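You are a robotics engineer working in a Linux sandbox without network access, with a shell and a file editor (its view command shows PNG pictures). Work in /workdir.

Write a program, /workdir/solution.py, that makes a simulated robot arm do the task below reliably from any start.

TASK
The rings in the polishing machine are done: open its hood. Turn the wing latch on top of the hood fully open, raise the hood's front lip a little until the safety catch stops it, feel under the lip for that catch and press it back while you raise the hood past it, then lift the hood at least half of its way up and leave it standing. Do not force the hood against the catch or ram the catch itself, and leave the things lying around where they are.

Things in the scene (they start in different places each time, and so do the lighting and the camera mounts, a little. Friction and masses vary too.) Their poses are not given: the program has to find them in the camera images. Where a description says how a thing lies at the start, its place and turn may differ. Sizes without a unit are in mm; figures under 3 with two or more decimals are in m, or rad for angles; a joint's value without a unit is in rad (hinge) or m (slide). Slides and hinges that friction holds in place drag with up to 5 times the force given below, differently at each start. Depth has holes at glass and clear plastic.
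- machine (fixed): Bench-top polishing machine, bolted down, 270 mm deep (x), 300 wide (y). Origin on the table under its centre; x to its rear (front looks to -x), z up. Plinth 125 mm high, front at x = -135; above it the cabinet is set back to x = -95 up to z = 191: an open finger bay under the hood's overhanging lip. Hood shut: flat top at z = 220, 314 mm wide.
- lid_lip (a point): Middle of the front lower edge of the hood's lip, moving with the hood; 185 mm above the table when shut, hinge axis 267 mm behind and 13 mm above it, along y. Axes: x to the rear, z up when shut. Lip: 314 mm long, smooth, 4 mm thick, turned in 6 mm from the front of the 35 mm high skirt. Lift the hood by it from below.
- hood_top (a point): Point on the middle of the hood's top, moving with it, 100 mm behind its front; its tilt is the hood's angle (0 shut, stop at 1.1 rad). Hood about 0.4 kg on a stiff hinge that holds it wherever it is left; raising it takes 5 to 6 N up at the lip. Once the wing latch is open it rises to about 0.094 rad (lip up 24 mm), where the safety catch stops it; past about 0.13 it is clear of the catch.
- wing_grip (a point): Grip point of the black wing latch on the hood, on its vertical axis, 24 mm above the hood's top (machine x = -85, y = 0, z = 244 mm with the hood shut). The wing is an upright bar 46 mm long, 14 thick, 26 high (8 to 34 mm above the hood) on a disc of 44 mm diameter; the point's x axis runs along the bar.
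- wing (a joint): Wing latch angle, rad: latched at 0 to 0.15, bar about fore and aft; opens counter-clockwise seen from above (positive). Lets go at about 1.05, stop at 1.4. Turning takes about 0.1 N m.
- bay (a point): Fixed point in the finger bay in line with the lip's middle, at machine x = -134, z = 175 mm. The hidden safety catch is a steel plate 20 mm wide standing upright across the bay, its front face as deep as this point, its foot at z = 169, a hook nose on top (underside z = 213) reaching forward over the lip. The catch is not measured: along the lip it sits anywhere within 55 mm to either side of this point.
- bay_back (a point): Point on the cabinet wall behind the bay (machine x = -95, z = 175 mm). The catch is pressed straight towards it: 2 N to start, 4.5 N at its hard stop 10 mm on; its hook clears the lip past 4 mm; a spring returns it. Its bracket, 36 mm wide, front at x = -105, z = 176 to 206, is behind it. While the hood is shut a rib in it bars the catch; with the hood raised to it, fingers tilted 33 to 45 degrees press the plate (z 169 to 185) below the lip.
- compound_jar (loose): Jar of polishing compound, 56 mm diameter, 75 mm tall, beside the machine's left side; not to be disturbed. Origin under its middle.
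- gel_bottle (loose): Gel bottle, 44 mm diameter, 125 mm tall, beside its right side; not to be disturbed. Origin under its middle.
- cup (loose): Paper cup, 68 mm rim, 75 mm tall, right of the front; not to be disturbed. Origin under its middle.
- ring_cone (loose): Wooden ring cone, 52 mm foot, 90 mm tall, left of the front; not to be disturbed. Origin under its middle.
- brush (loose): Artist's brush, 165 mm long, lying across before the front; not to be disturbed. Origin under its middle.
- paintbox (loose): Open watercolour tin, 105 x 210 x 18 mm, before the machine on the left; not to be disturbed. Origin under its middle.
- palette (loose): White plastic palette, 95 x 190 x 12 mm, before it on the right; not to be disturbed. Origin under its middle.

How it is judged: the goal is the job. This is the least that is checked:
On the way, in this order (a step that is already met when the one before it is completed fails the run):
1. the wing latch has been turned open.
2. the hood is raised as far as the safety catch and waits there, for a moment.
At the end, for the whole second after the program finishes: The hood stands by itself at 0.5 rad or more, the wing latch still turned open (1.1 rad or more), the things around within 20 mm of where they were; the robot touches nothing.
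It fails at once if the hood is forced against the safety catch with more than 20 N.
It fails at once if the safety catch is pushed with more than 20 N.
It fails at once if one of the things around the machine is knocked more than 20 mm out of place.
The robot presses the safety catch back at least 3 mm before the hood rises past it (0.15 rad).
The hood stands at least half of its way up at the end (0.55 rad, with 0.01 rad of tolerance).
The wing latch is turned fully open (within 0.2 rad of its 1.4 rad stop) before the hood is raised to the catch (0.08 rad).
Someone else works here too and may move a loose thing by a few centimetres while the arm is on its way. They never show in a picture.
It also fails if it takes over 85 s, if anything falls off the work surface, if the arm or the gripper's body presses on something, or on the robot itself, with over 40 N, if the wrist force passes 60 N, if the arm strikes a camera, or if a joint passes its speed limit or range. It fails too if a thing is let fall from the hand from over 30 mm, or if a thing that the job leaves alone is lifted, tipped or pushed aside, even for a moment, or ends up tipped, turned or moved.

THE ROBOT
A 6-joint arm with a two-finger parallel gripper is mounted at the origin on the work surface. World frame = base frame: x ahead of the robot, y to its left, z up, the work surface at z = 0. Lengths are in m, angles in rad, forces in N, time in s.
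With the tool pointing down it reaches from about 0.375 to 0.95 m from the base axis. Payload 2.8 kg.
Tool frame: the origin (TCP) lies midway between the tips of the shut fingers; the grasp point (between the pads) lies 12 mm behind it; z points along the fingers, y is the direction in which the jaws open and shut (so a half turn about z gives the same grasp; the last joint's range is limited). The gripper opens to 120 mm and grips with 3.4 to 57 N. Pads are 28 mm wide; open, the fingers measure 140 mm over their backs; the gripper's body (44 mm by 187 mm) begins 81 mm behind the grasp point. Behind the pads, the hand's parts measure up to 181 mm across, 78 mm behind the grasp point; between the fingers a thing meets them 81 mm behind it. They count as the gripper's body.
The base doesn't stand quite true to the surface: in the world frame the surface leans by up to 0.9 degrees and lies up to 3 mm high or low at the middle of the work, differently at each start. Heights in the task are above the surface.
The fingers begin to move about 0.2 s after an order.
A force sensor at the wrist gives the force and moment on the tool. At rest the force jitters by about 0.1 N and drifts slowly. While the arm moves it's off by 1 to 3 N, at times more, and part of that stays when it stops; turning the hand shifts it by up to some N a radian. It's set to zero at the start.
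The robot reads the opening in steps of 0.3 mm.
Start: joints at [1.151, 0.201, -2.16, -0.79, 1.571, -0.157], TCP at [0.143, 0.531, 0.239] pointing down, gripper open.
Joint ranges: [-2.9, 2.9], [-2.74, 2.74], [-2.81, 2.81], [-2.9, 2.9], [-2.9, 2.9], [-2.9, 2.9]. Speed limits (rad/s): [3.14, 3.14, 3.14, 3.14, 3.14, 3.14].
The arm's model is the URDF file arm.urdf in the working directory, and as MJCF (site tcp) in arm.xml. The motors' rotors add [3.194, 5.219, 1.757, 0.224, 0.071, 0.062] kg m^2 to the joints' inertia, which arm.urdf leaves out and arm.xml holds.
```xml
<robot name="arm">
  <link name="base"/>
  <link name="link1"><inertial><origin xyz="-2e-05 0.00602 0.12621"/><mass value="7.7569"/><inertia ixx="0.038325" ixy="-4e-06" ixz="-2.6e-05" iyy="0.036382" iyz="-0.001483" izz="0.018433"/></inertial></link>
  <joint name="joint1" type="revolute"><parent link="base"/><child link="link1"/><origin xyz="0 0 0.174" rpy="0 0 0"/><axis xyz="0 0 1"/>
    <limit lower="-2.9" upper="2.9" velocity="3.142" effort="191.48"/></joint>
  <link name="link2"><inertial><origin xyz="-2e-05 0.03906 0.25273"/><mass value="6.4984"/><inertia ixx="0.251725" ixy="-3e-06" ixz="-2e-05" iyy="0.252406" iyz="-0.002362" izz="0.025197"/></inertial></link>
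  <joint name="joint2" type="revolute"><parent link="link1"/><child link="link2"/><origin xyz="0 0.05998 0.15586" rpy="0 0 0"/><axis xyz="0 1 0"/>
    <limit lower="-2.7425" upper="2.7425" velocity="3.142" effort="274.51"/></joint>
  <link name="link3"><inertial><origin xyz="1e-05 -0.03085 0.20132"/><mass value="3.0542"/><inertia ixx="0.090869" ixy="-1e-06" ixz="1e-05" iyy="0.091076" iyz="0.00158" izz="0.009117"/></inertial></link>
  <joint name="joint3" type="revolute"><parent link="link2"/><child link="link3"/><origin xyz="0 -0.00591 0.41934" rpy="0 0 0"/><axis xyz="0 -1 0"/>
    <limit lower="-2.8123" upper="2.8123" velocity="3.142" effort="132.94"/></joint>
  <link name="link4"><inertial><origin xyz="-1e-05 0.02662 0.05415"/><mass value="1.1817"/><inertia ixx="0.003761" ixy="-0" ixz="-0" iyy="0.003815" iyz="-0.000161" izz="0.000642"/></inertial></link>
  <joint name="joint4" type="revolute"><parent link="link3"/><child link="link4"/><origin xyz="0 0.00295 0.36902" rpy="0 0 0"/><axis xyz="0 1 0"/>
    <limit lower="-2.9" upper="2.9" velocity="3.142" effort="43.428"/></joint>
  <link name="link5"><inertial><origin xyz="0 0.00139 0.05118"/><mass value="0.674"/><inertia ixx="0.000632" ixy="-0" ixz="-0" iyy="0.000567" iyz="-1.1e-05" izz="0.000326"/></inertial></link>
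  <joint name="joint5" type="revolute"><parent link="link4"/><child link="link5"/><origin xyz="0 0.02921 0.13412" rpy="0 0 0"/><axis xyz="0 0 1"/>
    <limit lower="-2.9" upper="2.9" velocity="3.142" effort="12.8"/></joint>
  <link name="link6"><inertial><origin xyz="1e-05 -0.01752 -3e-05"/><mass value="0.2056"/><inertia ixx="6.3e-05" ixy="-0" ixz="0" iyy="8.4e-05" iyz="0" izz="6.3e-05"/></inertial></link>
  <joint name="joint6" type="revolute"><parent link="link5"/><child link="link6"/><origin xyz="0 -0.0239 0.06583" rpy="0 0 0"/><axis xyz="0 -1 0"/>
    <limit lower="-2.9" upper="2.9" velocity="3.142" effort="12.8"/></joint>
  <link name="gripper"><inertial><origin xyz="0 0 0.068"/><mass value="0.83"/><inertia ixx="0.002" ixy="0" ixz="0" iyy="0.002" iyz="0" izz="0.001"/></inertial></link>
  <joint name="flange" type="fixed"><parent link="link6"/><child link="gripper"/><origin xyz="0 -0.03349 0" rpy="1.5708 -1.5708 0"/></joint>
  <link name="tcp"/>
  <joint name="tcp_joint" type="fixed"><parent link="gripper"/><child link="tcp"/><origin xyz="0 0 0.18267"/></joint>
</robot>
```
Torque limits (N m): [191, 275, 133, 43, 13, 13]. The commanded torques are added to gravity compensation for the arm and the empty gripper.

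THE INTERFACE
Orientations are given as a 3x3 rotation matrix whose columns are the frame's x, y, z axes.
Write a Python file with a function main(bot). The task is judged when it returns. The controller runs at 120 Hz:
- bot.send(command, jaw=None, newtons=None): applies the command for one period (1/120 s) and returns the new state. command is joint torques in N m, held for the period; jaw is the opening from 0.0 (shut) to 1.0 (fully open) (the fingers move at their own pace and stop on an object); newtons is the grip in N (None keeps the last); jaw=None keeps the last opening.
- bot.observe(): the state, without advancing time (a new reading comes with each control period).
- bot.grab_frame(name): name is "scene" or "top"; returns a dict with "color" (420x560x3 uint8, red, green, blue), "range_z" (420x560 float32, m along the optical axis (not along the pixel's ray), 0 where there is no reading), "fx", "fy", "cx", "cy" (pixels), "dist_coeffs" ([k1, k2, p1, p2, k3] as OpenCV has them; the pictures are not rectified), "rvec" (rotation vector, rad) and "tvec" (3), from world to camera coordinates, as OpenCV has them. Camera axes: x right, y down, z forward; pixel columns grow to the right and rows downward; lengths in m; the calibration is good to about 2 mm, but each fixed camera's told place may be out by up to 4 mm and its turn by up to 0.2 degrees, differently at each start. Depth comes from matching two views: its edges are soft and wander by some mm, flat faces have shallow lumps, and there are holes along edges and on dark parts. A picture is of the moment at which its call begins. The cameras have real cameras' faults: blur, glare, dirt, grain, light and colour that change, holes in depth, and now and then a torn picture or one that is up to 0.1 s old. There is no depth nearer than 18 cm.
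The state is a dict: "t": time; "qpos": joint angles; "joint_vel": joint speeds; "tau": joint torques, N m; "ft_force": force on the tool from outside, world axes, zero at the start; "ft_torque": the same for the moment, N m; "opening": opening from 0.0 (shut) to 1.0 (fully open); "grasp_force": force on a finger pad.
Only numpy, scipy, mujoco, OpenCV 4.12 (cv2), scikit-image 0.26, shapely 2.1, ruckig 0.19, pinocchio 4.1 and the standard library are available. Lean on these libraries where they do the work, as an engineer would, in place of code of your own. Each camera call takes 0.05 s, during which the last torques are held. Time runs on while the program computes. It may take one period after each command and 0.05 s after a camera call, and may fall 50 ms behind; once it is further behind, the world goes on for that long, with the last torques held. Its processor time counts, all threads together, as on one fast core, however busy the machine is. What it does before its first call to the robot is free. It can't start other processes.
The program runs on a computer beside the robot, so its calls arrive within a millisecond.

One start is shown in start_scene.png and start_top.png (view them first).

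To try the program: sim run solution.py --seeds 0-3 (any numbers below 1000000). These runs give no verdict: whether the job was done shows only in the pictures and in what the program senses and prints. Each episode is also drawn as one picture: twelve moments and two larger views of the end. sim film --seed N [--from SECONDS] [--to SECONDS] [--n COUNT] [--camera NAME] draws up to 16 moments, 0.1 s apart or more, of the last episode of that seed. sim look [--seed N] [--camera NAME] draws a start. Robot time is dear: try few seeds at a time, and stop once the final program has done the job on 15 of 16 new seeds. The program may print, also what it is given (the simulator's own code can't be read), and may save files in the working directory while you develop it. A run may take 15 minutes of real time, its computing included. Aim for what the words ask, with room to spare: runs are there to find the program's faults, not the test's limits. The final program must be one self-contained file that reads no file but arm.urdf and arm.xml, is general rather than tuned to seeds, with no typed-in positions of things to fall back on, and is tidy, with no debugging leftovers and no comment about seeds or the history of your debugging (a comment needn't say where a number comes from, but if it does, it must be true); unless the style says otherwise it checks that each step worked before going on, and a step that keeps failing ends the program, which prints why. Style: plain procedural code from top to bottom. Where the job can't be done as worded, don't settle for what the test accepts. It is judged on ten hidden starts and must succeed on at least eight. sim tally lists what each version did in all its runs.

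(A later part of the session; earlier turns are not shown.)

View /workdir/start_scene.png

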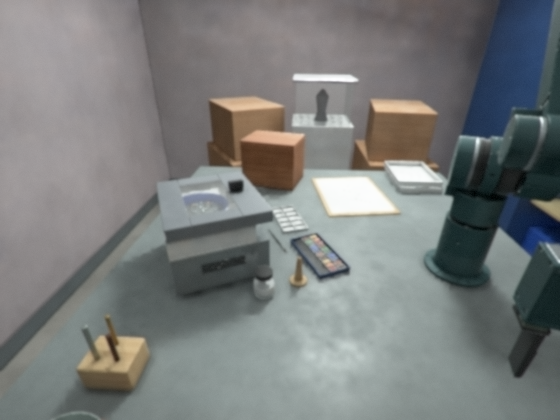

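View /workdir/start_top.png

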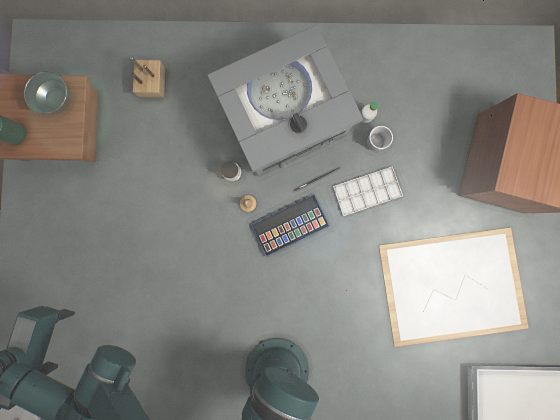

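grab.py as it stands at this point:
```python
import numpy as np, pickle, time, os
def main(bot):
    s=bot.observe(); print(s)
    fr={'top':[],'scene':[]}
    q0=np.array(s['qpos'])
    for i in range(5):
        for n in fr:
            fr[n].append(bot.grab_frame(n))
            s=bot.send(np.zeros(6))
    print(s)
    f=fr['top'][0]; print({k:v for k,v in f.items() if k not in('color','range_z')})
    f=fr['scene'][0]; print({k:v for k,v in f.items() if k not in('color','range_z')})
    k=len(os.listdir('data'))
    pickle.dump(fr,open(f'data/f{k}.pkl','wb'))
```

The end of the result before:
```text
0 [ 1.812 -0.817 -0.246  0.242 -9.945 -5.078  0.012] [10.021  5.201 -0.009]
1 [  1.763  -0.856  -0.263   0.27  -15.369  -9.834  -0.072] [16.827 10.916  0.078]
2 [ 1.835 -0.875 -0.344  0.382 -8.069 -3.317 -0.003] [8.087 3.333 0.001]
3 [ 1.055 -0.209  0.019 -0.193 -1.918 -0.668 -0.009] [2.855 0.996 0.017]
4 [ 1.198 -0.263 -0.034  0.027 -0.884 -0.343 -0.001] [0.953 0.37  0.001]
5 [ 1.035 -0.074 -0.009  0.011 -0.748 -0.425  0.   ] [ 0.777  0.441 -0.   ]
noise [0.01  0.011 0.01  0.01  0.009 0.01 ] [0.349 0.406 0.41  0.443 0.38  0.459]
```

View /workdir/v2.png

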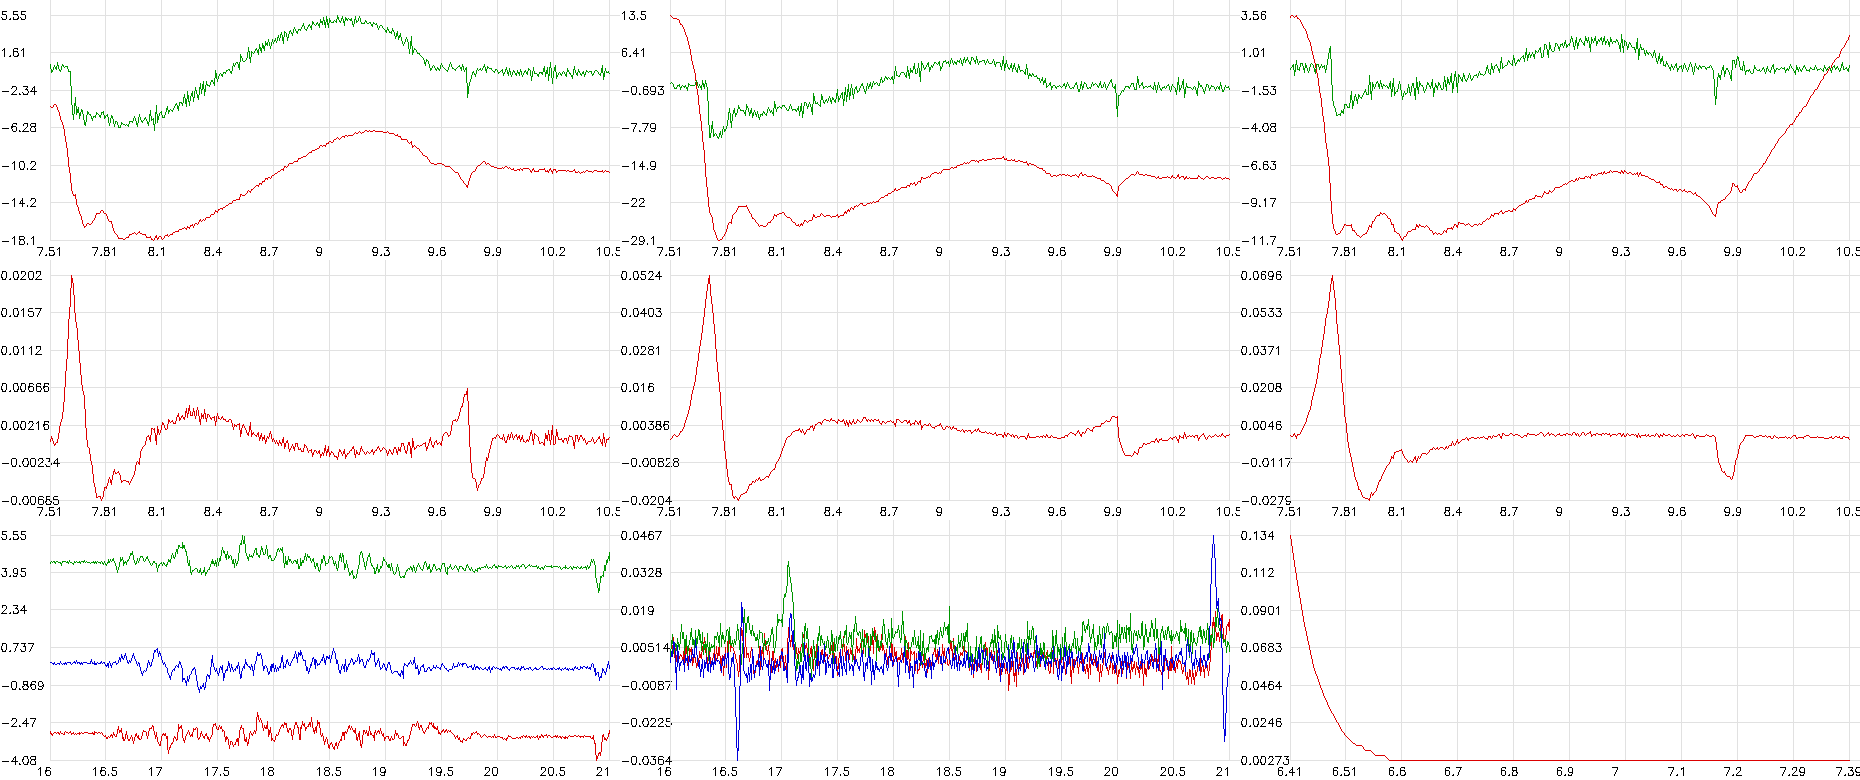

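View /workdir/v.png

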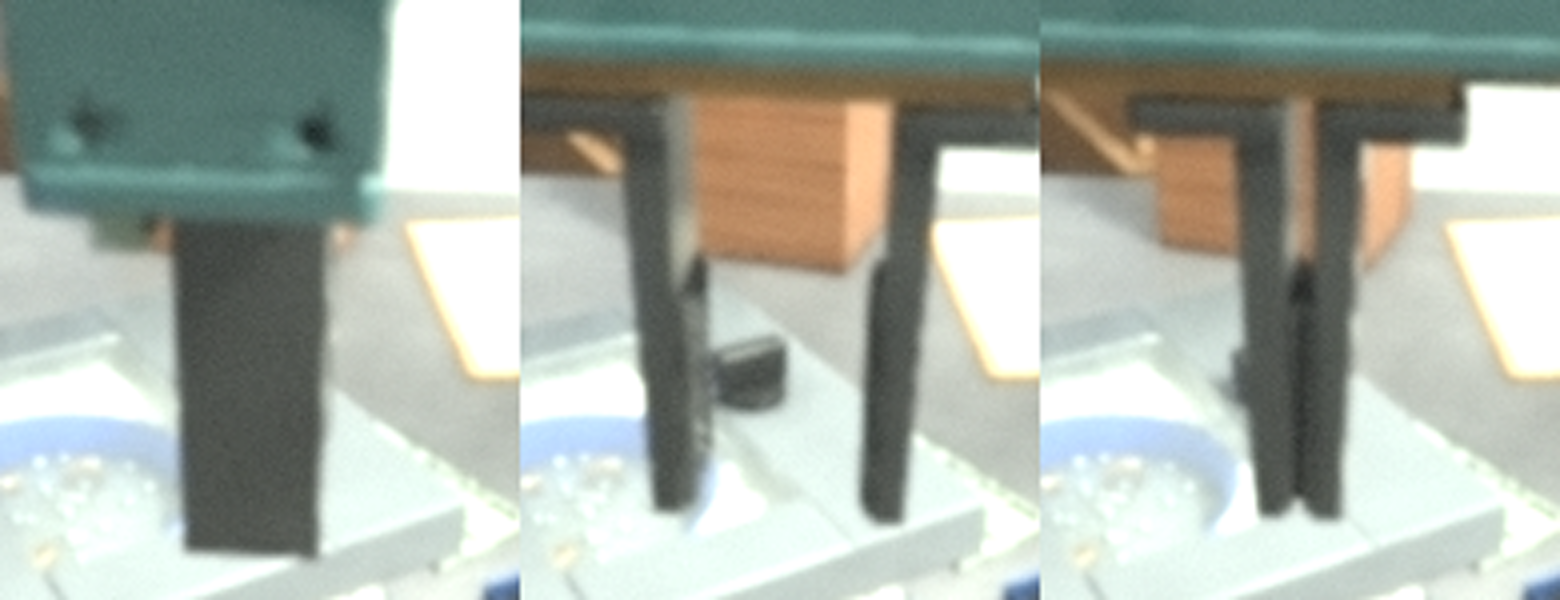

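```bash
cd /workdir; cat > solution.py <<'E'
"""Open the hood of the polishing machine.

The cameras find the machine and touch refines its place. The hand turns the wing latch from
above, then works from the front with nearly level fingers: it raises the lip to the safety
catch, feels along the bay for the catch, presses it with one finger while the other raises the
lip past it, and swings the hood up.

Units are m, rad, N and s. Poses are in the machine's frame (x to its rear, z up) unless noted.
"""
from types import SimpleNamespace

import cv2
import mujoco
import numpy as np
from ruckig import InputParameter, Ruckig, Trajectory
from scipy.spatial.transform import Rotation

X, Y, Z = np.eye(3)
DT = 1 / 120
ATTEMPTS = 2

# The machine.
HOOD_TOP = 0.220
HOOD_SIZE = np.array([0.276, 0.314])
WING = np.array([-0.085, 0.0, 0.244])
WING_THICKNESS = 0.014
WING_LATCHED, WING_STOP = 0.07, 1.4
LIP = np.array([-0.143, 0.0, 0.185])
HINGE = LIP + [0.267, 0.0, 0.013]
CATCH_X, CATCH_WIDTH, CATCH_TRAVEL, CATCH_RANGE = -0.134, 0.020, 0.010, 0.055
HOOD_AT_CATCH, HOOD_PAST_CATCH, HOOD_HALF_UP, HOOD_GOAL = 0.094, 0.165, 0.55, 0.75

# The hand, and how it is held under the lip.
JAW_SPAN, FINGER_WIDTH, FINGER_THICKNESS = 0.120, 0.028, 0.010
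PITCH = np.radians(20)      # fingers below level
REACH_IN = 0.020            # length of finger behind the lip's front
PRESS_GAP = 0.040           # jaw opening while the catch is pressed
PRESS_ROLL = np.radians(20)  # holds the lifting finger above the pressing one
FINGERTIP = np.array([-FINGER_WIDTH / 2, 0.0, 0.0])     # tool frame: upper corner of the shut tips
LIFT_POINT = FINGERTIP - REACH_IN * Z                   # tool frame: where the lip rests

# The arm.
KP = np.array([8000, 12000, 5000, 900, 250, 200.0])
KD = np.array([250, 400, 150, 22, 6, 5.0])
DRY_FRICTION = np.array([10.0, 16.8, 8.1, 2.8, 0.95, 0.78])
VISCOUS_FRICTION = np.array([5.2, 10.9, 3.3, 1.0, 0.37, 0.44])
TORQUE_LIMIT = np.array([191, 275, 133, 43, 13, 13.0])
POSTURE_DOWN = np.array([0.0, 0.3, -1.9, -0.7, 1.57, 0.0])
POSTURE_LEVEL = np.array([0.0, 0.1, -2.2, 1.1, -1.57, 0.0])
FORCE_LIMIT = 45.0

model = mujoco.MjModel.from_xml_path("arm.xml")
model.opt.gravity[:] = 0
data = mujoco.MjData(model)
arm = SimpleNamespace()         # the robot, its last state, its reference and the filtered wrench
machine = SimpleNamespace()     # origin and axes in the world, and what touch has found out


class StepFailed(Exception):
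    """A step's check did not hold."""


def require(condition, why):
    if not condition:
        raise StepFailed(why)


def report(text):
    print(f"[{arm.state['t']:5.1f} s] {text}")


def turn(axis, angle):
    return Rotation.from_rotvec(axis * angle).as_matrix()


# ---------------------------------------------------------------- kinematics

def forward(q):
    """World position, orientation and Jacobian of the TCP."""
    data.qpos[:] = q
    mujoco.mj_kinematics(model, data)
    mujoco.mj_comPos(model, data)
    jacobian = np.zeros((6, 6))
    mujoco.mj_jacSite(model, data, jacobian[:3], jacobian[3:], 0)
    return data.site_xpos[0].copy(), data.site_xmat[0].reshape(3, 3).copy(), jacobian


def inverse(position, rotation, q):
    """Joint angles near q that put the TCP at a pose."""
    position, rotation = machine.origin + machine.axes @ position, machine.axes @ rotation
    for _ in range(50):
        p, r, jacobian = forward(q)
        error = np.r_[position - p, Rotation.from_matrix(rotation @ r.T).as_rotvec()]
        if np.abs(error).max() < 1e-7:
            require(np.all(np.abs(q) < model.jnt_range[:, 1] - 0.04), "a joint would leave its range")
            return q
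        step = np.linalg.solve(jacobian.T @ jacobian + 1e-6 * np.eye(6), jacobian.T @ error)
        q = q + step * min(1.0, 0.3 / np.abs(step).max())
    raise StepFailed("a pose is out of the arm's reach")


def pose(q, point=np.zeros(3)):
    """Position of a point of the tool, and the tool's orientation."""
    p, r, _ = forward(q)
    return machine.axes.T @ (p + r @ point - machine.origin), machine.axes.T @ r


def measured(point=np.zeros(3)):
    return pose(arm.state["qpos"], point)[0]


def hand_down(wing_angle):
    return turn(Z, wing_angle) @ turn(X, np.pi)


def hand_level(roll=0.0):
    return turn(Y, np.pi / 2 + PITCH) @ turn(Z, roll)


def lip_at(hood_angle, y):
    return HINGE + turn(Y, hood_angle) @ (LIP - HINGE) + y * Y


# ---------------------------------------------------------------- motion

def servo(q):
    """Track the joint reference q for one period."""
    speed = (q - arm.q) / DT
    data.qpos[:], data.qvel[:] = arm.q, speed
    data.qacc[:] = np.clip((speed - arm.speed) / DT, -5, 5)
    mujoco.mj_inverse(model, data)
    torque = (data.qfrc_inverse + DRY_FRICTION * np.tanh(speed / 0.001) + VISCOUS_FRICTION * speed
              + KP * (arm.q - arm.state["qpos"]) + KD * (speed - arm.state["joint_vel"]))
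    arm.state = arm.bot.send(np.clip(torque, -TORQUE_LIMIT, TORQUE_LIMIT), arm.gap / JAW_SPAN, arm.grip)
    arm.q, arm.speed = q, speed
    arm.wrench += 0.35 * (np.r_[arm.state["ft_force"], arm.state["ft_torque"]] - arm.wrench)


def hold(seconds):
    """Stand still; returns the mean wrench."""
    wrenches = []
    for _ in range(round(seconds / DT)):
        servo(arm.q)
        wrenches.append(arm.wrench.copy())
    return np.mean(wrenches, axis=0)


def tare():
    hold(0.2)
    arm.zero = hold(0.15)


def force():
    return machine.axes.T @ (arm.wrench - arm.zero)[:3]


def moment():
    return machine.axes.T @ (arm.wrench - arm.zero)[3:]


def opening():
    return arm.state["opening"] * JAW_SPAN


def profile(start, goal, speed, acceleration):
    """Jerk-limited samples from start to goal, one for each period."""
    n = len(start)
    task, path = InputParameter(n), Trajectory(n)
    task.current_position, task.target_position = list(start), list(goal)
    task.max_velocity, task.max_acceleration = [speed] * n, [acceleration] * n
    task.max_jerk = [5 * acceleration] * n
    Ruckig(n).calculate(task, path)
    for t in np.arange(DT, path.duration + DT, DT):
        yield np.array(path.at_time(min(t, path.duration))[0])


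def swing(position, rotation, posture):
    """Move through free air, straight in joint space, to a TCP pose."""
    start, change = arm.q, inverse(position, rotation, posture) - arm.q
    largest = np.abs(change * [1.5, 1.5, 1.5, 1, 1, 1]).max()
    for share, in profile([0], [1], 1.5 / largest, 2.5 / largest):
        servo(start + share * change)


def follow(path, length, speed, stop=None):
    """Move the TCP along path(share); returns True if stop() ended the move early."""
    allowed = max(FORCE_LIMIT, np.linalg.norm(force()) + 5)
    for share, in profile([0], [1], speed / length, 0.4 / length):
        servo(inverse(*path(share), arm.q))
        if stop and stop():
            return True
        require(np.linalg.norm(force()) < allowed, "the hand met something that does not give")
    return False


def move(goal, speed, rotation=None, point=np.zeros(3), stop=None):
    """Move a point of the tool in a straight line; returns True if stop() ended the move early."""
    start, start_rotation = pose(arm.q, point)
    spin = np.zeros(3) if rotation is None else Rotation.from_matrix(rotation @ start_rotation.T).as_rotvec()

    def path(share):
        r = turn(spin, share) @ start_rotation
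        return start + share * (goal - start) - r @ point, r

    length = max(np.linalg.norm(goal - start), 0.1 * np.linalg.norm(spin), 1e-4)
    return follow(path, length, speed, stop)


def shift(offset, speed, stop=None):
    return move(pose(arm.q)[0] + offset, speed, stop=stop)


def approach(goal, speed, what, point=np.zeros(3)):
    """Move where nothing should be in the way, and stop if something is."""
    blocked = move(goal, speed, point=point, stop=lambda: np.linalg.norm(force()) > 8)
    require(not blocked, f"something is in the way {what}")


# ---------------------------------------------------------------- vision

def point_cloud(camera, count=5):
    """World points of a camera's pixels from the median of several depth pictures (NaN in holes)."""
    arm.state = arm.bot.send(np.zeros(6))   # friction holds the arm while the program looks
    frames = [arm.bot.grab_frame(camera) for _ in range(count)]
    depths = np.sort([frame["range_z"] for frame in frames], axis=0)
    readings = (depths > 0).sum(axis=0)
    depth = np.take_along_axis(depths, (count - 1 - readings // 2)[None], axis=0)[0]
    depth[readings <= count // 2] = np.nan
    frame = frames[0]
    rows, columns = np.indices(depth.shape)
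    rays = np.dstack([(columns - frame["cx"]) / frame["fx"], (rows - frame["cy"]) / frame["fy"],
                      np.ones_like(depth)])
    return (rays * depth[..., None] - frame["tvec"]) @ Rotation.from_rotvec(frame["rvec"]).as_matrix()


def fit_table(cloud):
    """Coefficients of the work surface z = a x + b y + c."""
    points = cloud[::3, ::3].reshape(-1, 3)
    points = points[(np.abs(points[:, 2]) < 0.03) & (np.hypot(points[:, 0], points[:, 1]) < 1.0)]
    terms = np.c_[points[:, :2], np.ones(len(points))]
    inliers = np.ones(len(points), bool)
    for tolerance in (0.012, 0.008, 0.005, 0.004, 0.004):
        plane = np.linalg.lstsq(terms[inliers], points[inliers, 2], rcond=None)[0]
        inliers = np.abs(terms @ plane - points[:, 2]) < tolerance
    return plane


def find_hood(cloud):
    """World position of the wing's axis on the hood's top, the machine's yaw and the table's slope."""
    plane = fit_table(cloud)
    height = cloud[..., 2] - cloud[..., :2] @ plane[:2] - plane[2]
    level = (np.abs(height - HOOD_TOP) < 0.008).astype(np.uint8)
    count, labels, stats, _ = cv2.connectedComponentsWithStats(level)
    for label in range(1, count):
        if stats[label, cv2.CC_STAT_AREA] < 1000:
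            continue
        top = cloud[labels == label]
        centre, size, degrees = cv2.minAreaRect(top[:, :2].astype(np.float32))
        if np.abs(np.sort(size) - HOOD_SIZE).max() > 0.025:
            continue
        yaw = np.radians(degrees) + (np.pi / 2 if size[0] > size[1] else 0)
        rear = np.array([np.cos(yaw), np.sin(yaw)])
        raised = cloud[(height > HOOD_TOP + 0.02) & (height < HOOD_TOP + 0.045)][:, :2]
        bar = raised[np.linalg.norm(raised - centre, axis=1) < 0.12]
        if len(bar) < 15:
            continue
        wing = bar.mean(axis=0)
        rear *= np.sign((centre - wing) @ rear)
        wing = centre + rear * ((wing - centre) @ rear)
        return np.r_[wing, wing @ plane[:2] + plane[2] + HOOD_TOP], rear, plane[:2]
    return None


def locate_machine():
    views = [find_hood(point_cloud(camera)) for camera in ("top", "scene")]
    require(views[0] is not None, "the hood and its wing latch are not seen from above")
    if views[1] is None or np.linalg.norm(views[0][0] - views[1][0]) > 0.025:
        views[1] = views[0]
    wing, rear, slope = (0.7 * top + 0.3 * scene for top, scene in zip(*views))
    x_axis, z_axis = np.r_[rear, rear @ slope], np.r_[-slope, 1.0]
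    x_axis, z_axis = x_axis / np.linalg.norm(x_axis), z_axis / np.linalg.norm(z_axis)
    machine.axes = np.column_stack([x_axis, np.cross(z_axis, x_axis), z_axis])
    machine.origin = wing - machine.axes @ [WING[0], 0, HOOD_TOP]
    # Work from the end of the lip that keeps the wrist further from the base and its joint stop.
    machine.side = 1.0 if machine.origin @ machine.axes[:, 1] < 0 else -1.0
    report(f"machine at {machine.origin.round(3)}, turned {np.degrees(np.arctan2(rear[1], rear[0])):.1f} deg")


def seen_hood_angle():
    """The hood's angle from the points of its top in the top camera's picture."""
    points = (point_cloud("top", 3).reshape(-1, 3) - machine.origin) @ machine.axes - HINGE
    radius = np.hypot(points[:, 0], points[:, 2])
    on_hood = (np.abs(points[:, 1]) < 0.15) & (radius > 0.10) & (radius < 0.24) & (points[:, 2] > 0.01)
    require(on_hood.sum() > 200, "the hood is not seen from above")
    angles = (np.arctan2(points[on_hood, 2], -points[on_hood, 0])
              - np.arcsin((HOOD_TOP - HINGE[2]) / radius[on_hood]))
    return np.median(angles)


# ---------------------------------------------------------------- the wing latch

def comply(wing_angle, slack):
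    """One period with the hand at wing_angle, giving way to forces above slack."""
    push = force()
    excess = push * max(0.0, 1 - slack / max(np.linalg.norm(push), 1e-6))
    arm.drift += 0.2 * (np.clip(0.0012 * excess, -0.02, 0.02) - arm.drift)
    servo(inverse(pose(arm.q)[0] + arm.drift * DT, hand_down(wing_angle), arm.q))
    require(np.linalg.norm(push) < FORCE_LIMIT, "the wing latch pulls the hand aside")


def turn_wing():
    """Grip the wing from above and turn it until its stop is felt."""
    grip_place, above = WING - 0.008 * Z, WING + 0.04 * Z
    arm.gap, arm.grip, arm.drift = 0.050, 8.0, np.zeros(3)
    swing(above + 0.04 * Z, hand_down(machine.wing_angle), POSTURE_DOWN)
    move(above, 0.15)
    try:
        tare()
        approach(grip_place, 0.05, "over the wing latch")
        tare()
        arm.gap = 0.0
        for arm.grip, seconds in ((8.0, 1.2), (45.0, 0.5)):
            for _ in range(round(seconds / DT)):
                comply(machine.wing_angle, 1.5)
        require(abs(opening() - WING_THICKNESS) < 0.004, "the wing latch is not between the pads")

        drags = []
        for machine.wing_angle, in profile([machine.wing_angle], [WING_STOP - 0.1], 0.7, 1.5):
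            comply(machine.wing_angle, 5.0)
            drags.append(-moment()[2])
            require(drags[-1] < 1.2, "the wing latch jams")
        drag = np.median(drags[len(drags) // 2:])
        while -moment()[2] < drag + 0.3 and machine.wing_angle < WING_STOP + 0.1:
            machine.wing_angle += 0.15 * DT
            comply(machine.wing_angle, 5.0)
        require(-moment()[2] >= drag + 0.3, "the wing latch's stop was not felt")
        report(f"wing latch on its stop at {machine.wing_angle:.2f} rad (drag {drag:.2f} N m)")
        offset = measured() - grip_place
        machine.origin += machine.axes[:, :2] @ offset[:2]
    finally:
        arm.gap = 0.050
        hold(0.6)
        shift(0.05 * Z, 0.15)


# ---------------------------------------------------------------- the hood

def back_out():
    """Draw the fingers out from under the lip."""
    shift(-0.004 * Z, 0.03)
    shift((LIP[0] - 0.018 - pose(arm.q, FINGERTIP)[0][0]) * X, 0.04)


def reach_under(hood_angle, y, below):
    """From before the lip, put the shut fingers under it."""
    place = lip_at(hood_angle, y) - below * Z
    arm.gap = 0.0
    move(place - (REACH_IN + 0.016) * X, 0.1, hand_level(), LIFT_POINT)
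    tare()
    approach(place, 0.04, "under the lip", LIFT_POINT)
    tare()


def come_to_front():
    """Turn the wrist over, well above the hood, so that the fingers point at the machine's front."""
    arm.gap, arm.grip = 0.0, 57.0
    machine.entry_y = machine.side * (CATCH_RANGE + CATCH_WIDTH / 2 + FINGER_THICKNESS + 0.012)
    move(WING + [-0.03, 0, 0.12], 0.3)
    swing(LIP + [-0.04, machine.entry_y, 0.12], hand_level(), POSTURE_LEVEL)
    tare()


def touch_skirt():
    """Find the hood's front by touch."""
    middle = LIP + [0, machine.entry_y, 0.02]
    move(middle - 0.016 * X, 0.15, hand_level(), FINGERTIP)
    tare()
    touched = move(middle + 0.012 * X, 0.010, point=FINGERTIP, stop=lambda: force()[0] < -3)
    offset = measured(FINGERTIP)[0] - LIP[0]
    shift(-0.016 * X, 0.08)
    require(touched, "the hood's front was not felt")
    machine.origin += machine.axes[:, 0] * offset
    report(f"hood's front felt {offset * 1000:+.1f} mm from where it was expected")


def raise_to_catch():
    """Raise the lip until the force climbs above the hinge's drag."""
    shut, at_catch = lip_at(0, machine.entry_y), lip_at(HOOD_AT_CATCH, machine.entry_y)
    try:
        reach_under(0, machine.entry_y, 0.014)
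        touched = move(shut + 0.012 * Z, 0.010, point=LIFT_POINT, stop=lambda: force()[2] < -2.5)
        require(touched, "the lip was not felt")
        offset = measured(LIFT_POINT)[2] - LIP[2]
        machine.origin += machine.axes[:, 2] * offset

        lifts = []

        def jammed():
            lifts.append(-force()[2])
            return lifts[-1] > 32

        require(not move(at_catch - 0.006 * Z, 0.010, point=LIFT_POINT, stop=jammed), "the hood does not rise")
        machine.drag = np.median(lifts[len(lifts) // 2:])
        stopped = move(at_catch + 0.010 * Z, 0.004, point=LIFT_POINT,
                       stop=lambda: -force()[2] > machine.drag + 4)
        rise = measured(LIFT_POINT)[2] - LIP[2]
        shift(-0.008 * Z, 0.02)
        require(stopped and rise > 0.021, "the hood did not come up to the catch")
    except StepFailed:
        back_out()
        raise
    hold(0.5)
    report(f"hood at the catch: lip felt {offset * 1000:+.1f} mm from where it was expected, "
           f"raised {rise * 1000:.1f} mm against {machine.drag:.1f} N")


def feel_for_catch():
    """Slide the shut fingers along the bay until they meet the catch's edge."""
    start = lip_at(HOOD_AT_CATCH, machine.entry_y) - 0.014 * Z
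    if pose(arm.q, FINGERTIP)[0][0] < LIP[0]:
        reach_under(HOOD_AT_CATCH, machine.entry_y, 0.014)
    move(start, 0.04, point=LIFT_POINT)
    tare()
    sweep = abs(machine.entry_y) + CATCH_RANGE
    touched = shift(-machine.side * sweep * Y, 0.016, stop=lambda: machine.side * force()[1] > 3)
    machine.catch_y = measured(FINGERTIP)[1] - machine.side * (FINGER_THICKNESS + CATCH_WIDTH / 2)
    shift(machine.side * 0.005 * Y, 0.03)
    back_out()
    require(touched and abs(machine.catch_y) < CATCH_RANGE + 0.008, "the catch was not felt under the lip")
    report(f"catch felt at y = {machine.catch_y * 1000:+.1f} mm")


def pass_catch():
    """Press the catch back with the lower finger and raise the lip past it with the higher one."""
    rotation = hand_level(machine.side * PRESS_ROLL)
    presser = FINGERTIP - machine.side * PRESS_GAP / 2 * Y
    lifter = LIFT_POINT + machine.side * (PRESS_GAP / 2 + FINGER_THICKNESS) * Y

    def lip_contact():
        """Height of the lifting finger's upper edge at the lip's front."""
        point = pose(arm.q, lifter)[0]
        return point[2] + (point[0] - LIP[0]) * np.tan(PITCH)

    apart = rotation @ (lifter - presser)
    lifter_over_presser = apart[2] + (apart[0] + CATCH_X + CATCH_TRAVEL - LIP[0]) * np.tan(PITCH)
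    plate = np.array([CATCH_X, machine.catch_y, lip_at(HOOD_AT_CATCH, 0)[2] - 0.004 - lifter_over_presser])
    arm.gap = PRESS_GAP
    move(plate - 0.030 * X, 0.1, rotation, presser)
    try:
        tare()
        approach(plate - 0.005 * X, 0.03, "before the catch", presser)
        tare()
        bottomed = move(plate + (CATCH_TRAVEL + 0.005) * X, 0.006, point=presser, stop=lambda: force()[0] < -7)
        depth = measured(presser)[0] - CATCH_X
        require(bottomed and depth > CATCH_TRAVEL - 0.003, "the catch does not go back to its stop")
        shift(-0.0025 * X, 0.01)
        hold(0.15)
        require(force()[0] < -1.5, "the catch's spring is not felt")
        report(f"catch pressed {depth * 1000:.1f} mm, held with {-force()[0]:.1f} N")
        hooked = shift((lip_at(HOOD_PAST_CATCH, 0)[2] - lip_contact()) * Z, 0.008,
                       stop=lambda: -force()[2] > machine.drag + 11)
        require(not hooked, "the catch still holds the hood")
    finally:
        shift(-0.002 * X - 0.002 * Z, 0.02)
        back_out()
    report("hood past the catch")


def lift_hood():
    """Swing the hood up by its lip, beside the catch, and leave it standing."""
    y = machine.catch_y + machine.side * 0.04
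    reach_under(HOOD_PAST_CATCH, y, 0.012)
    first = HOOD_PAST_CATCH - 0.045
    rotation = hand_level()

    def arc(share):
        return lip_at(first + share * (HOOD_GOAL - first), y) - rotation @ LIFT_POINT, rotation

    move(lip_at(first, y), 0.02, point=LIFT_POINT)
    follow(arc, (HOOD_GOAL - first) * np.linalg.norm(LIP - HINGE), 0.03)
    shift(-0.008 * X - 0.012 * Z, 0.03)
    shift(-0.09 * X, 0.12)
    hold(0.3)
    angle = seen_hood_angle()
    require(angle > HOOD_HALF_UP + 0.05, f"the hood stands at only {angle:.2f} rad")
    report(f"hood stands at {angle:.2f} rad")


def main(bot):
    arm.bot, arm.state = bot, bot.observe()
    arm.q, arm.speed = np.array(arm.state["qpos"]), np.zeros(6)
    arm.wrench, arm.zero = np.zeros(6), np.zeros(6)
    arm.gap, arm.grip = JAW_SPAN, 8.0
    machine.wing_angle = WING_LATCHED
    for step in (locate_machine, turn_wing, come_to_front, touch_skirt, raise_to_catch,
                 feel_for_catch, pass_catch, lift_hood):
        for _ in range(ATTEMPTS):
            try:
                step()
                break
            except StepFailed as why:
                report(f"{step.__name__} failed: {why}")
        else:
            hold(0.3)
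            report(f"giving up: {step.__name__} keeps failing")
            return
    report("done: the hood is open")
E
cat > harness.txt <<'E'

_main=main
def main(bot):
    import pickle,os
    log=[]
    class B:
        def observe(s): return bot.observe()
        def grab_frame(s,n): return bot.grab_frame(n)
        def send(s,*a):
            st=bot.send(*a)
            if hasattr(machine,'axes'):
                log.append(np.r_[st['t'],pose(arm.q,FINGERTIP)[0],pose(st['qpos'],FINGERTIP)[0],force(),moment(),st['opening']*120,st['grasp_force'],arm.q,st['qpos'],a[0],st['joint_vel']])
            return st
    try: _main(B())
    finally:
        nm='logs/%d_%d.npy'%(round(machine.origin[0]*1000),round(machine.origin[1]*1000)); np.save(nm,np.array(log)); print(nm)
E
mkdir -p logs; cat > dev.sh <<'E'
cat solution.py harness.txt > dev.py; sim run dev.py --seeds $1
E
cat > offl.py <<'E'
import pickle,numpy as np,time
import solution as S
np.set_printoptions(precision=3,suppress=True,linewidth=160)
class B:
    def __init__(s,fr): s.fr=fr; s.i=0
    def send(s,*a): return {'t':0}
    def grab_frame(s,n): s.i+=1; return s.fr[n][s.i%5]
for k in range(8):
    S.arm.bot=B(pickle.load(open(f'data/f{k}.pkl','rb'))); t=time.process_time()
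    print([S.find_hood(S.point_cloud(c))[0] for c in('top','scene')],time.process_time()-t)
    S.locate_machine(); print('  side',S.machine.side,'hood',S.seen_hood_angle())
pts=np.array([[x,y,z] for x in(-.022,.022) for y in(-.094,.094) for z in(-.093,-.18)]+[[0,0,0]])
for r in(.6,.64,.75):
  for b in(-20,0,20):
    for rel in(-22,0,22):
      M=S.machine; M.origin=r*np.array([np.cos(np.radians(b)),np.sin(np.radians(b)),0]); M.axes=S.turn(S.Z,np.radians(b+rel))
      side=1.0 if M.origin@M.axes[:,1]<0 else -1.
      try:
        q0=np.array([1.151,0.201,-2.16,-0.79,1.571,-0.157]); q1=S.inverse(S.WING+.08*S.Z,S.hand_down(.07),S.POSTURE_DOWN)
        z0=min(p[2] for u in np.linspace(0,1,50) for p in [S.pose(q0+u*(q1-q0))[0]] if p[0]>-.22 and abs(p[1])<.24)
        qa=S.inverse(S.WING+[-.03,0,.12],S.hand_down(1.4),q1); qb=S.inverse(S.LIP+[-.04,side*.087,.12],S.hand_level(),S.POSTURE_LEVEL)
        z=min(S.pose(qa+u*(qb-qa),p)[0][2] for u in np.linspace(0,1,50) for p in pts)
        qs=[S.inverse(np.array([x,y*side,zz]),S.hand_level(),qb) for x,y,zz in((-.17,.087,.15),(-.17,-.045,.17),(-.06,.095,.37))]
        S.forward(qs[1]); w=np.hypot(*S.data.xpos[6][:2])
        if b==0 or rel==22: print(r,b,rel,round(z0,3),round(z,3),qs[1],qs[2],round(w,3))
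      except S.StepFailed as e: print(r,b,rel,e)
E
python3 offl.py
```

```text
[array([ 0.643, -0.021,  0.228]), array([ 0.634, -0.029,  0.221])] 0.494661668
[  0.0 s] machine at [ 0.719 -0.051  0.005], turned -20.7 deg
  side -1.0 hood 0.0049692647385028155
[array([0.637, 0.07 , 0.22 ]), array([0.632, 0.07 , 0.217])] 0.3141460399999998
[  0.0 s] machine at [ 0.722  0.076 -0.   ], turned 2.4 deg
  side -1.0 hood 0.008336167070554193
[array([0.633, 0.074, 0.218]), array([0.636, 0.073, 0.222])] 0.2867414770000005
[  0.0 s] machine at [ 0.716  0.081 -0.002], turned 5.1 deg
  side -1.0 hood -0.0046680150603093384
[array([0.56 , 0.02 , 0.223]), array([0.56 , 0.017, 0.218])] 0.37534390499999937
[  0.0 s] machine at [0.644 0.045 0.003], turned 17.4 deg
  side 1.0 hood 0.004549900768965276
[array([0.549, 0.143, 0.22 ]), array([0.555, 0.137, 0.218])] 0.2357607399999999
[  0.0 s] machine at [ 0.619  0.189 -0.001], turned 34.1 deg
  side 1.0 hood 0.002011473624382004
[array([0.558, 0.068, 0.223]), array([0.565, 0.069, 0.223])] 0.3536337420000004
[  0.0 s] machine at [0.637 0.098 0.002], turned 20.5 deg
  side 1.0 hood -1.7357930119657472e-05
[array([0.623, 0.044, 0.221]), array([0.629, 0.04 , 0.218])] 0.2657518810000008
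[  0.0 s] machine at [ 0.709  0.052 -0.   ], turned 4.3 deg
  side 1.0 hood 0.002013443957106814
[array([0.587, 0.058, 0.222]), array([0.587, 0.056, 0.222])] 0.45509747900000086
[  0.0 s] machine at [0.673 0.068 0.003], turned 5.4 deg
  side -1.0 hood 0.0009523153291219888
0.6 -20 22 0.302 0.227 [-1.277  0.638 -1.879  1.581 -2.71  -0.911] [-0.703  0.062 -1.831  1.706 -2.255 -0.302] 0.326
0.6 0 -22 0.295 0.305 [ 0.371  0.389 -2.072  1.144 -0.871  0.312] [-0.228  0.01  -1.862  1.623 -1.425  0.054] 0.326
0.6 0 0 0.295 0.28 [-0.208  0.13  -2.419  0.948 -1.766 -0.072] [-0.559  0.105 -1.772  1.671 -2.093 -0.211] 0.231
0.6 0 22 0.296 0.227 [-0.928  0.638 -1.879  1.581 -2.71  -0.911] [-0.354  0.062 -1.831  1.706 -2.255 -0.302] 0.326
0.6 20 22 0.286 0.227 [-0.579  0.638 -1.879  1.581 -2.71  -0.911] [-0.005  0.062 -1.831  1.706 -2.255 -0.302] 0.326
0.64 -20 22 0.302 0.251 [-1.18   0.616 -1.825  1.509 -2.648 -0.744] [-0.661  0.151 -1.727  1.706 -2.217 -0.278] 0.36
0.64 0 -22 0.297 0.305 [ 0.328  0.44  -1.98   1.17  -0.909  0.287] [-0.201  0.108 -1.757  1.631 -1.399  0.063] 0.36
0.64 0 0 0.295 0.291 [-0.172  0.211 -2.31   0.974 -1.733 -0.059] [-0.499  0.19  -1.668  1.676 -2.037 -0.184] 0.271
0.64 0 22 0.297 0.251 [-0.831  0.616 -1.825  1.509 -2.648 -0.744] [-0.312  0.151 -1.727  1.706 -2.217 -0.278] 0.36
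0.64 20 22 0.286 0.251 [-0.482  0.616 -1.825  1.509 -2.648 -0.744] [ 0.037  0.151 -1.727  1.706 -2.217 -0.278] 0.36
0.75 -20 22 0.305 0.276 [-0.988  0.689 -1.581  1.481 -2.502 -0.511] [-0.584  0.4   -1.393  1.769 -2.147 -0.239] 0.458
0.75 0 -22 0.302 0.305 [ 0.247  0.602 -1.682  1.282 -0.983  0.245] [-0.151  0.37  -1.423  1.706 -1.352  0.081] 0.458
0.75 0 0 0.298 0.303 [-0.117  0.413 -1.995  1.085 -1.681 -0.04 ] [-0.385  0.436 -1.33   1.749 -1.931 -0.138] 0.38
0.75 0 22 0.3 0.276 [-0.639  0.689 -1.581  1.481 -2.502 -0.511] [-0.235  0.4   -1.393  1.769 -2.147 -0.239] 0.458
0.75 20 22 0.292 0.276 [-0.29   0.689 -1.581  1.481 -2.502 -0.511] [ 0.114  0.4   -1.393  1.769 -2.147 -0.239] 0.458
```

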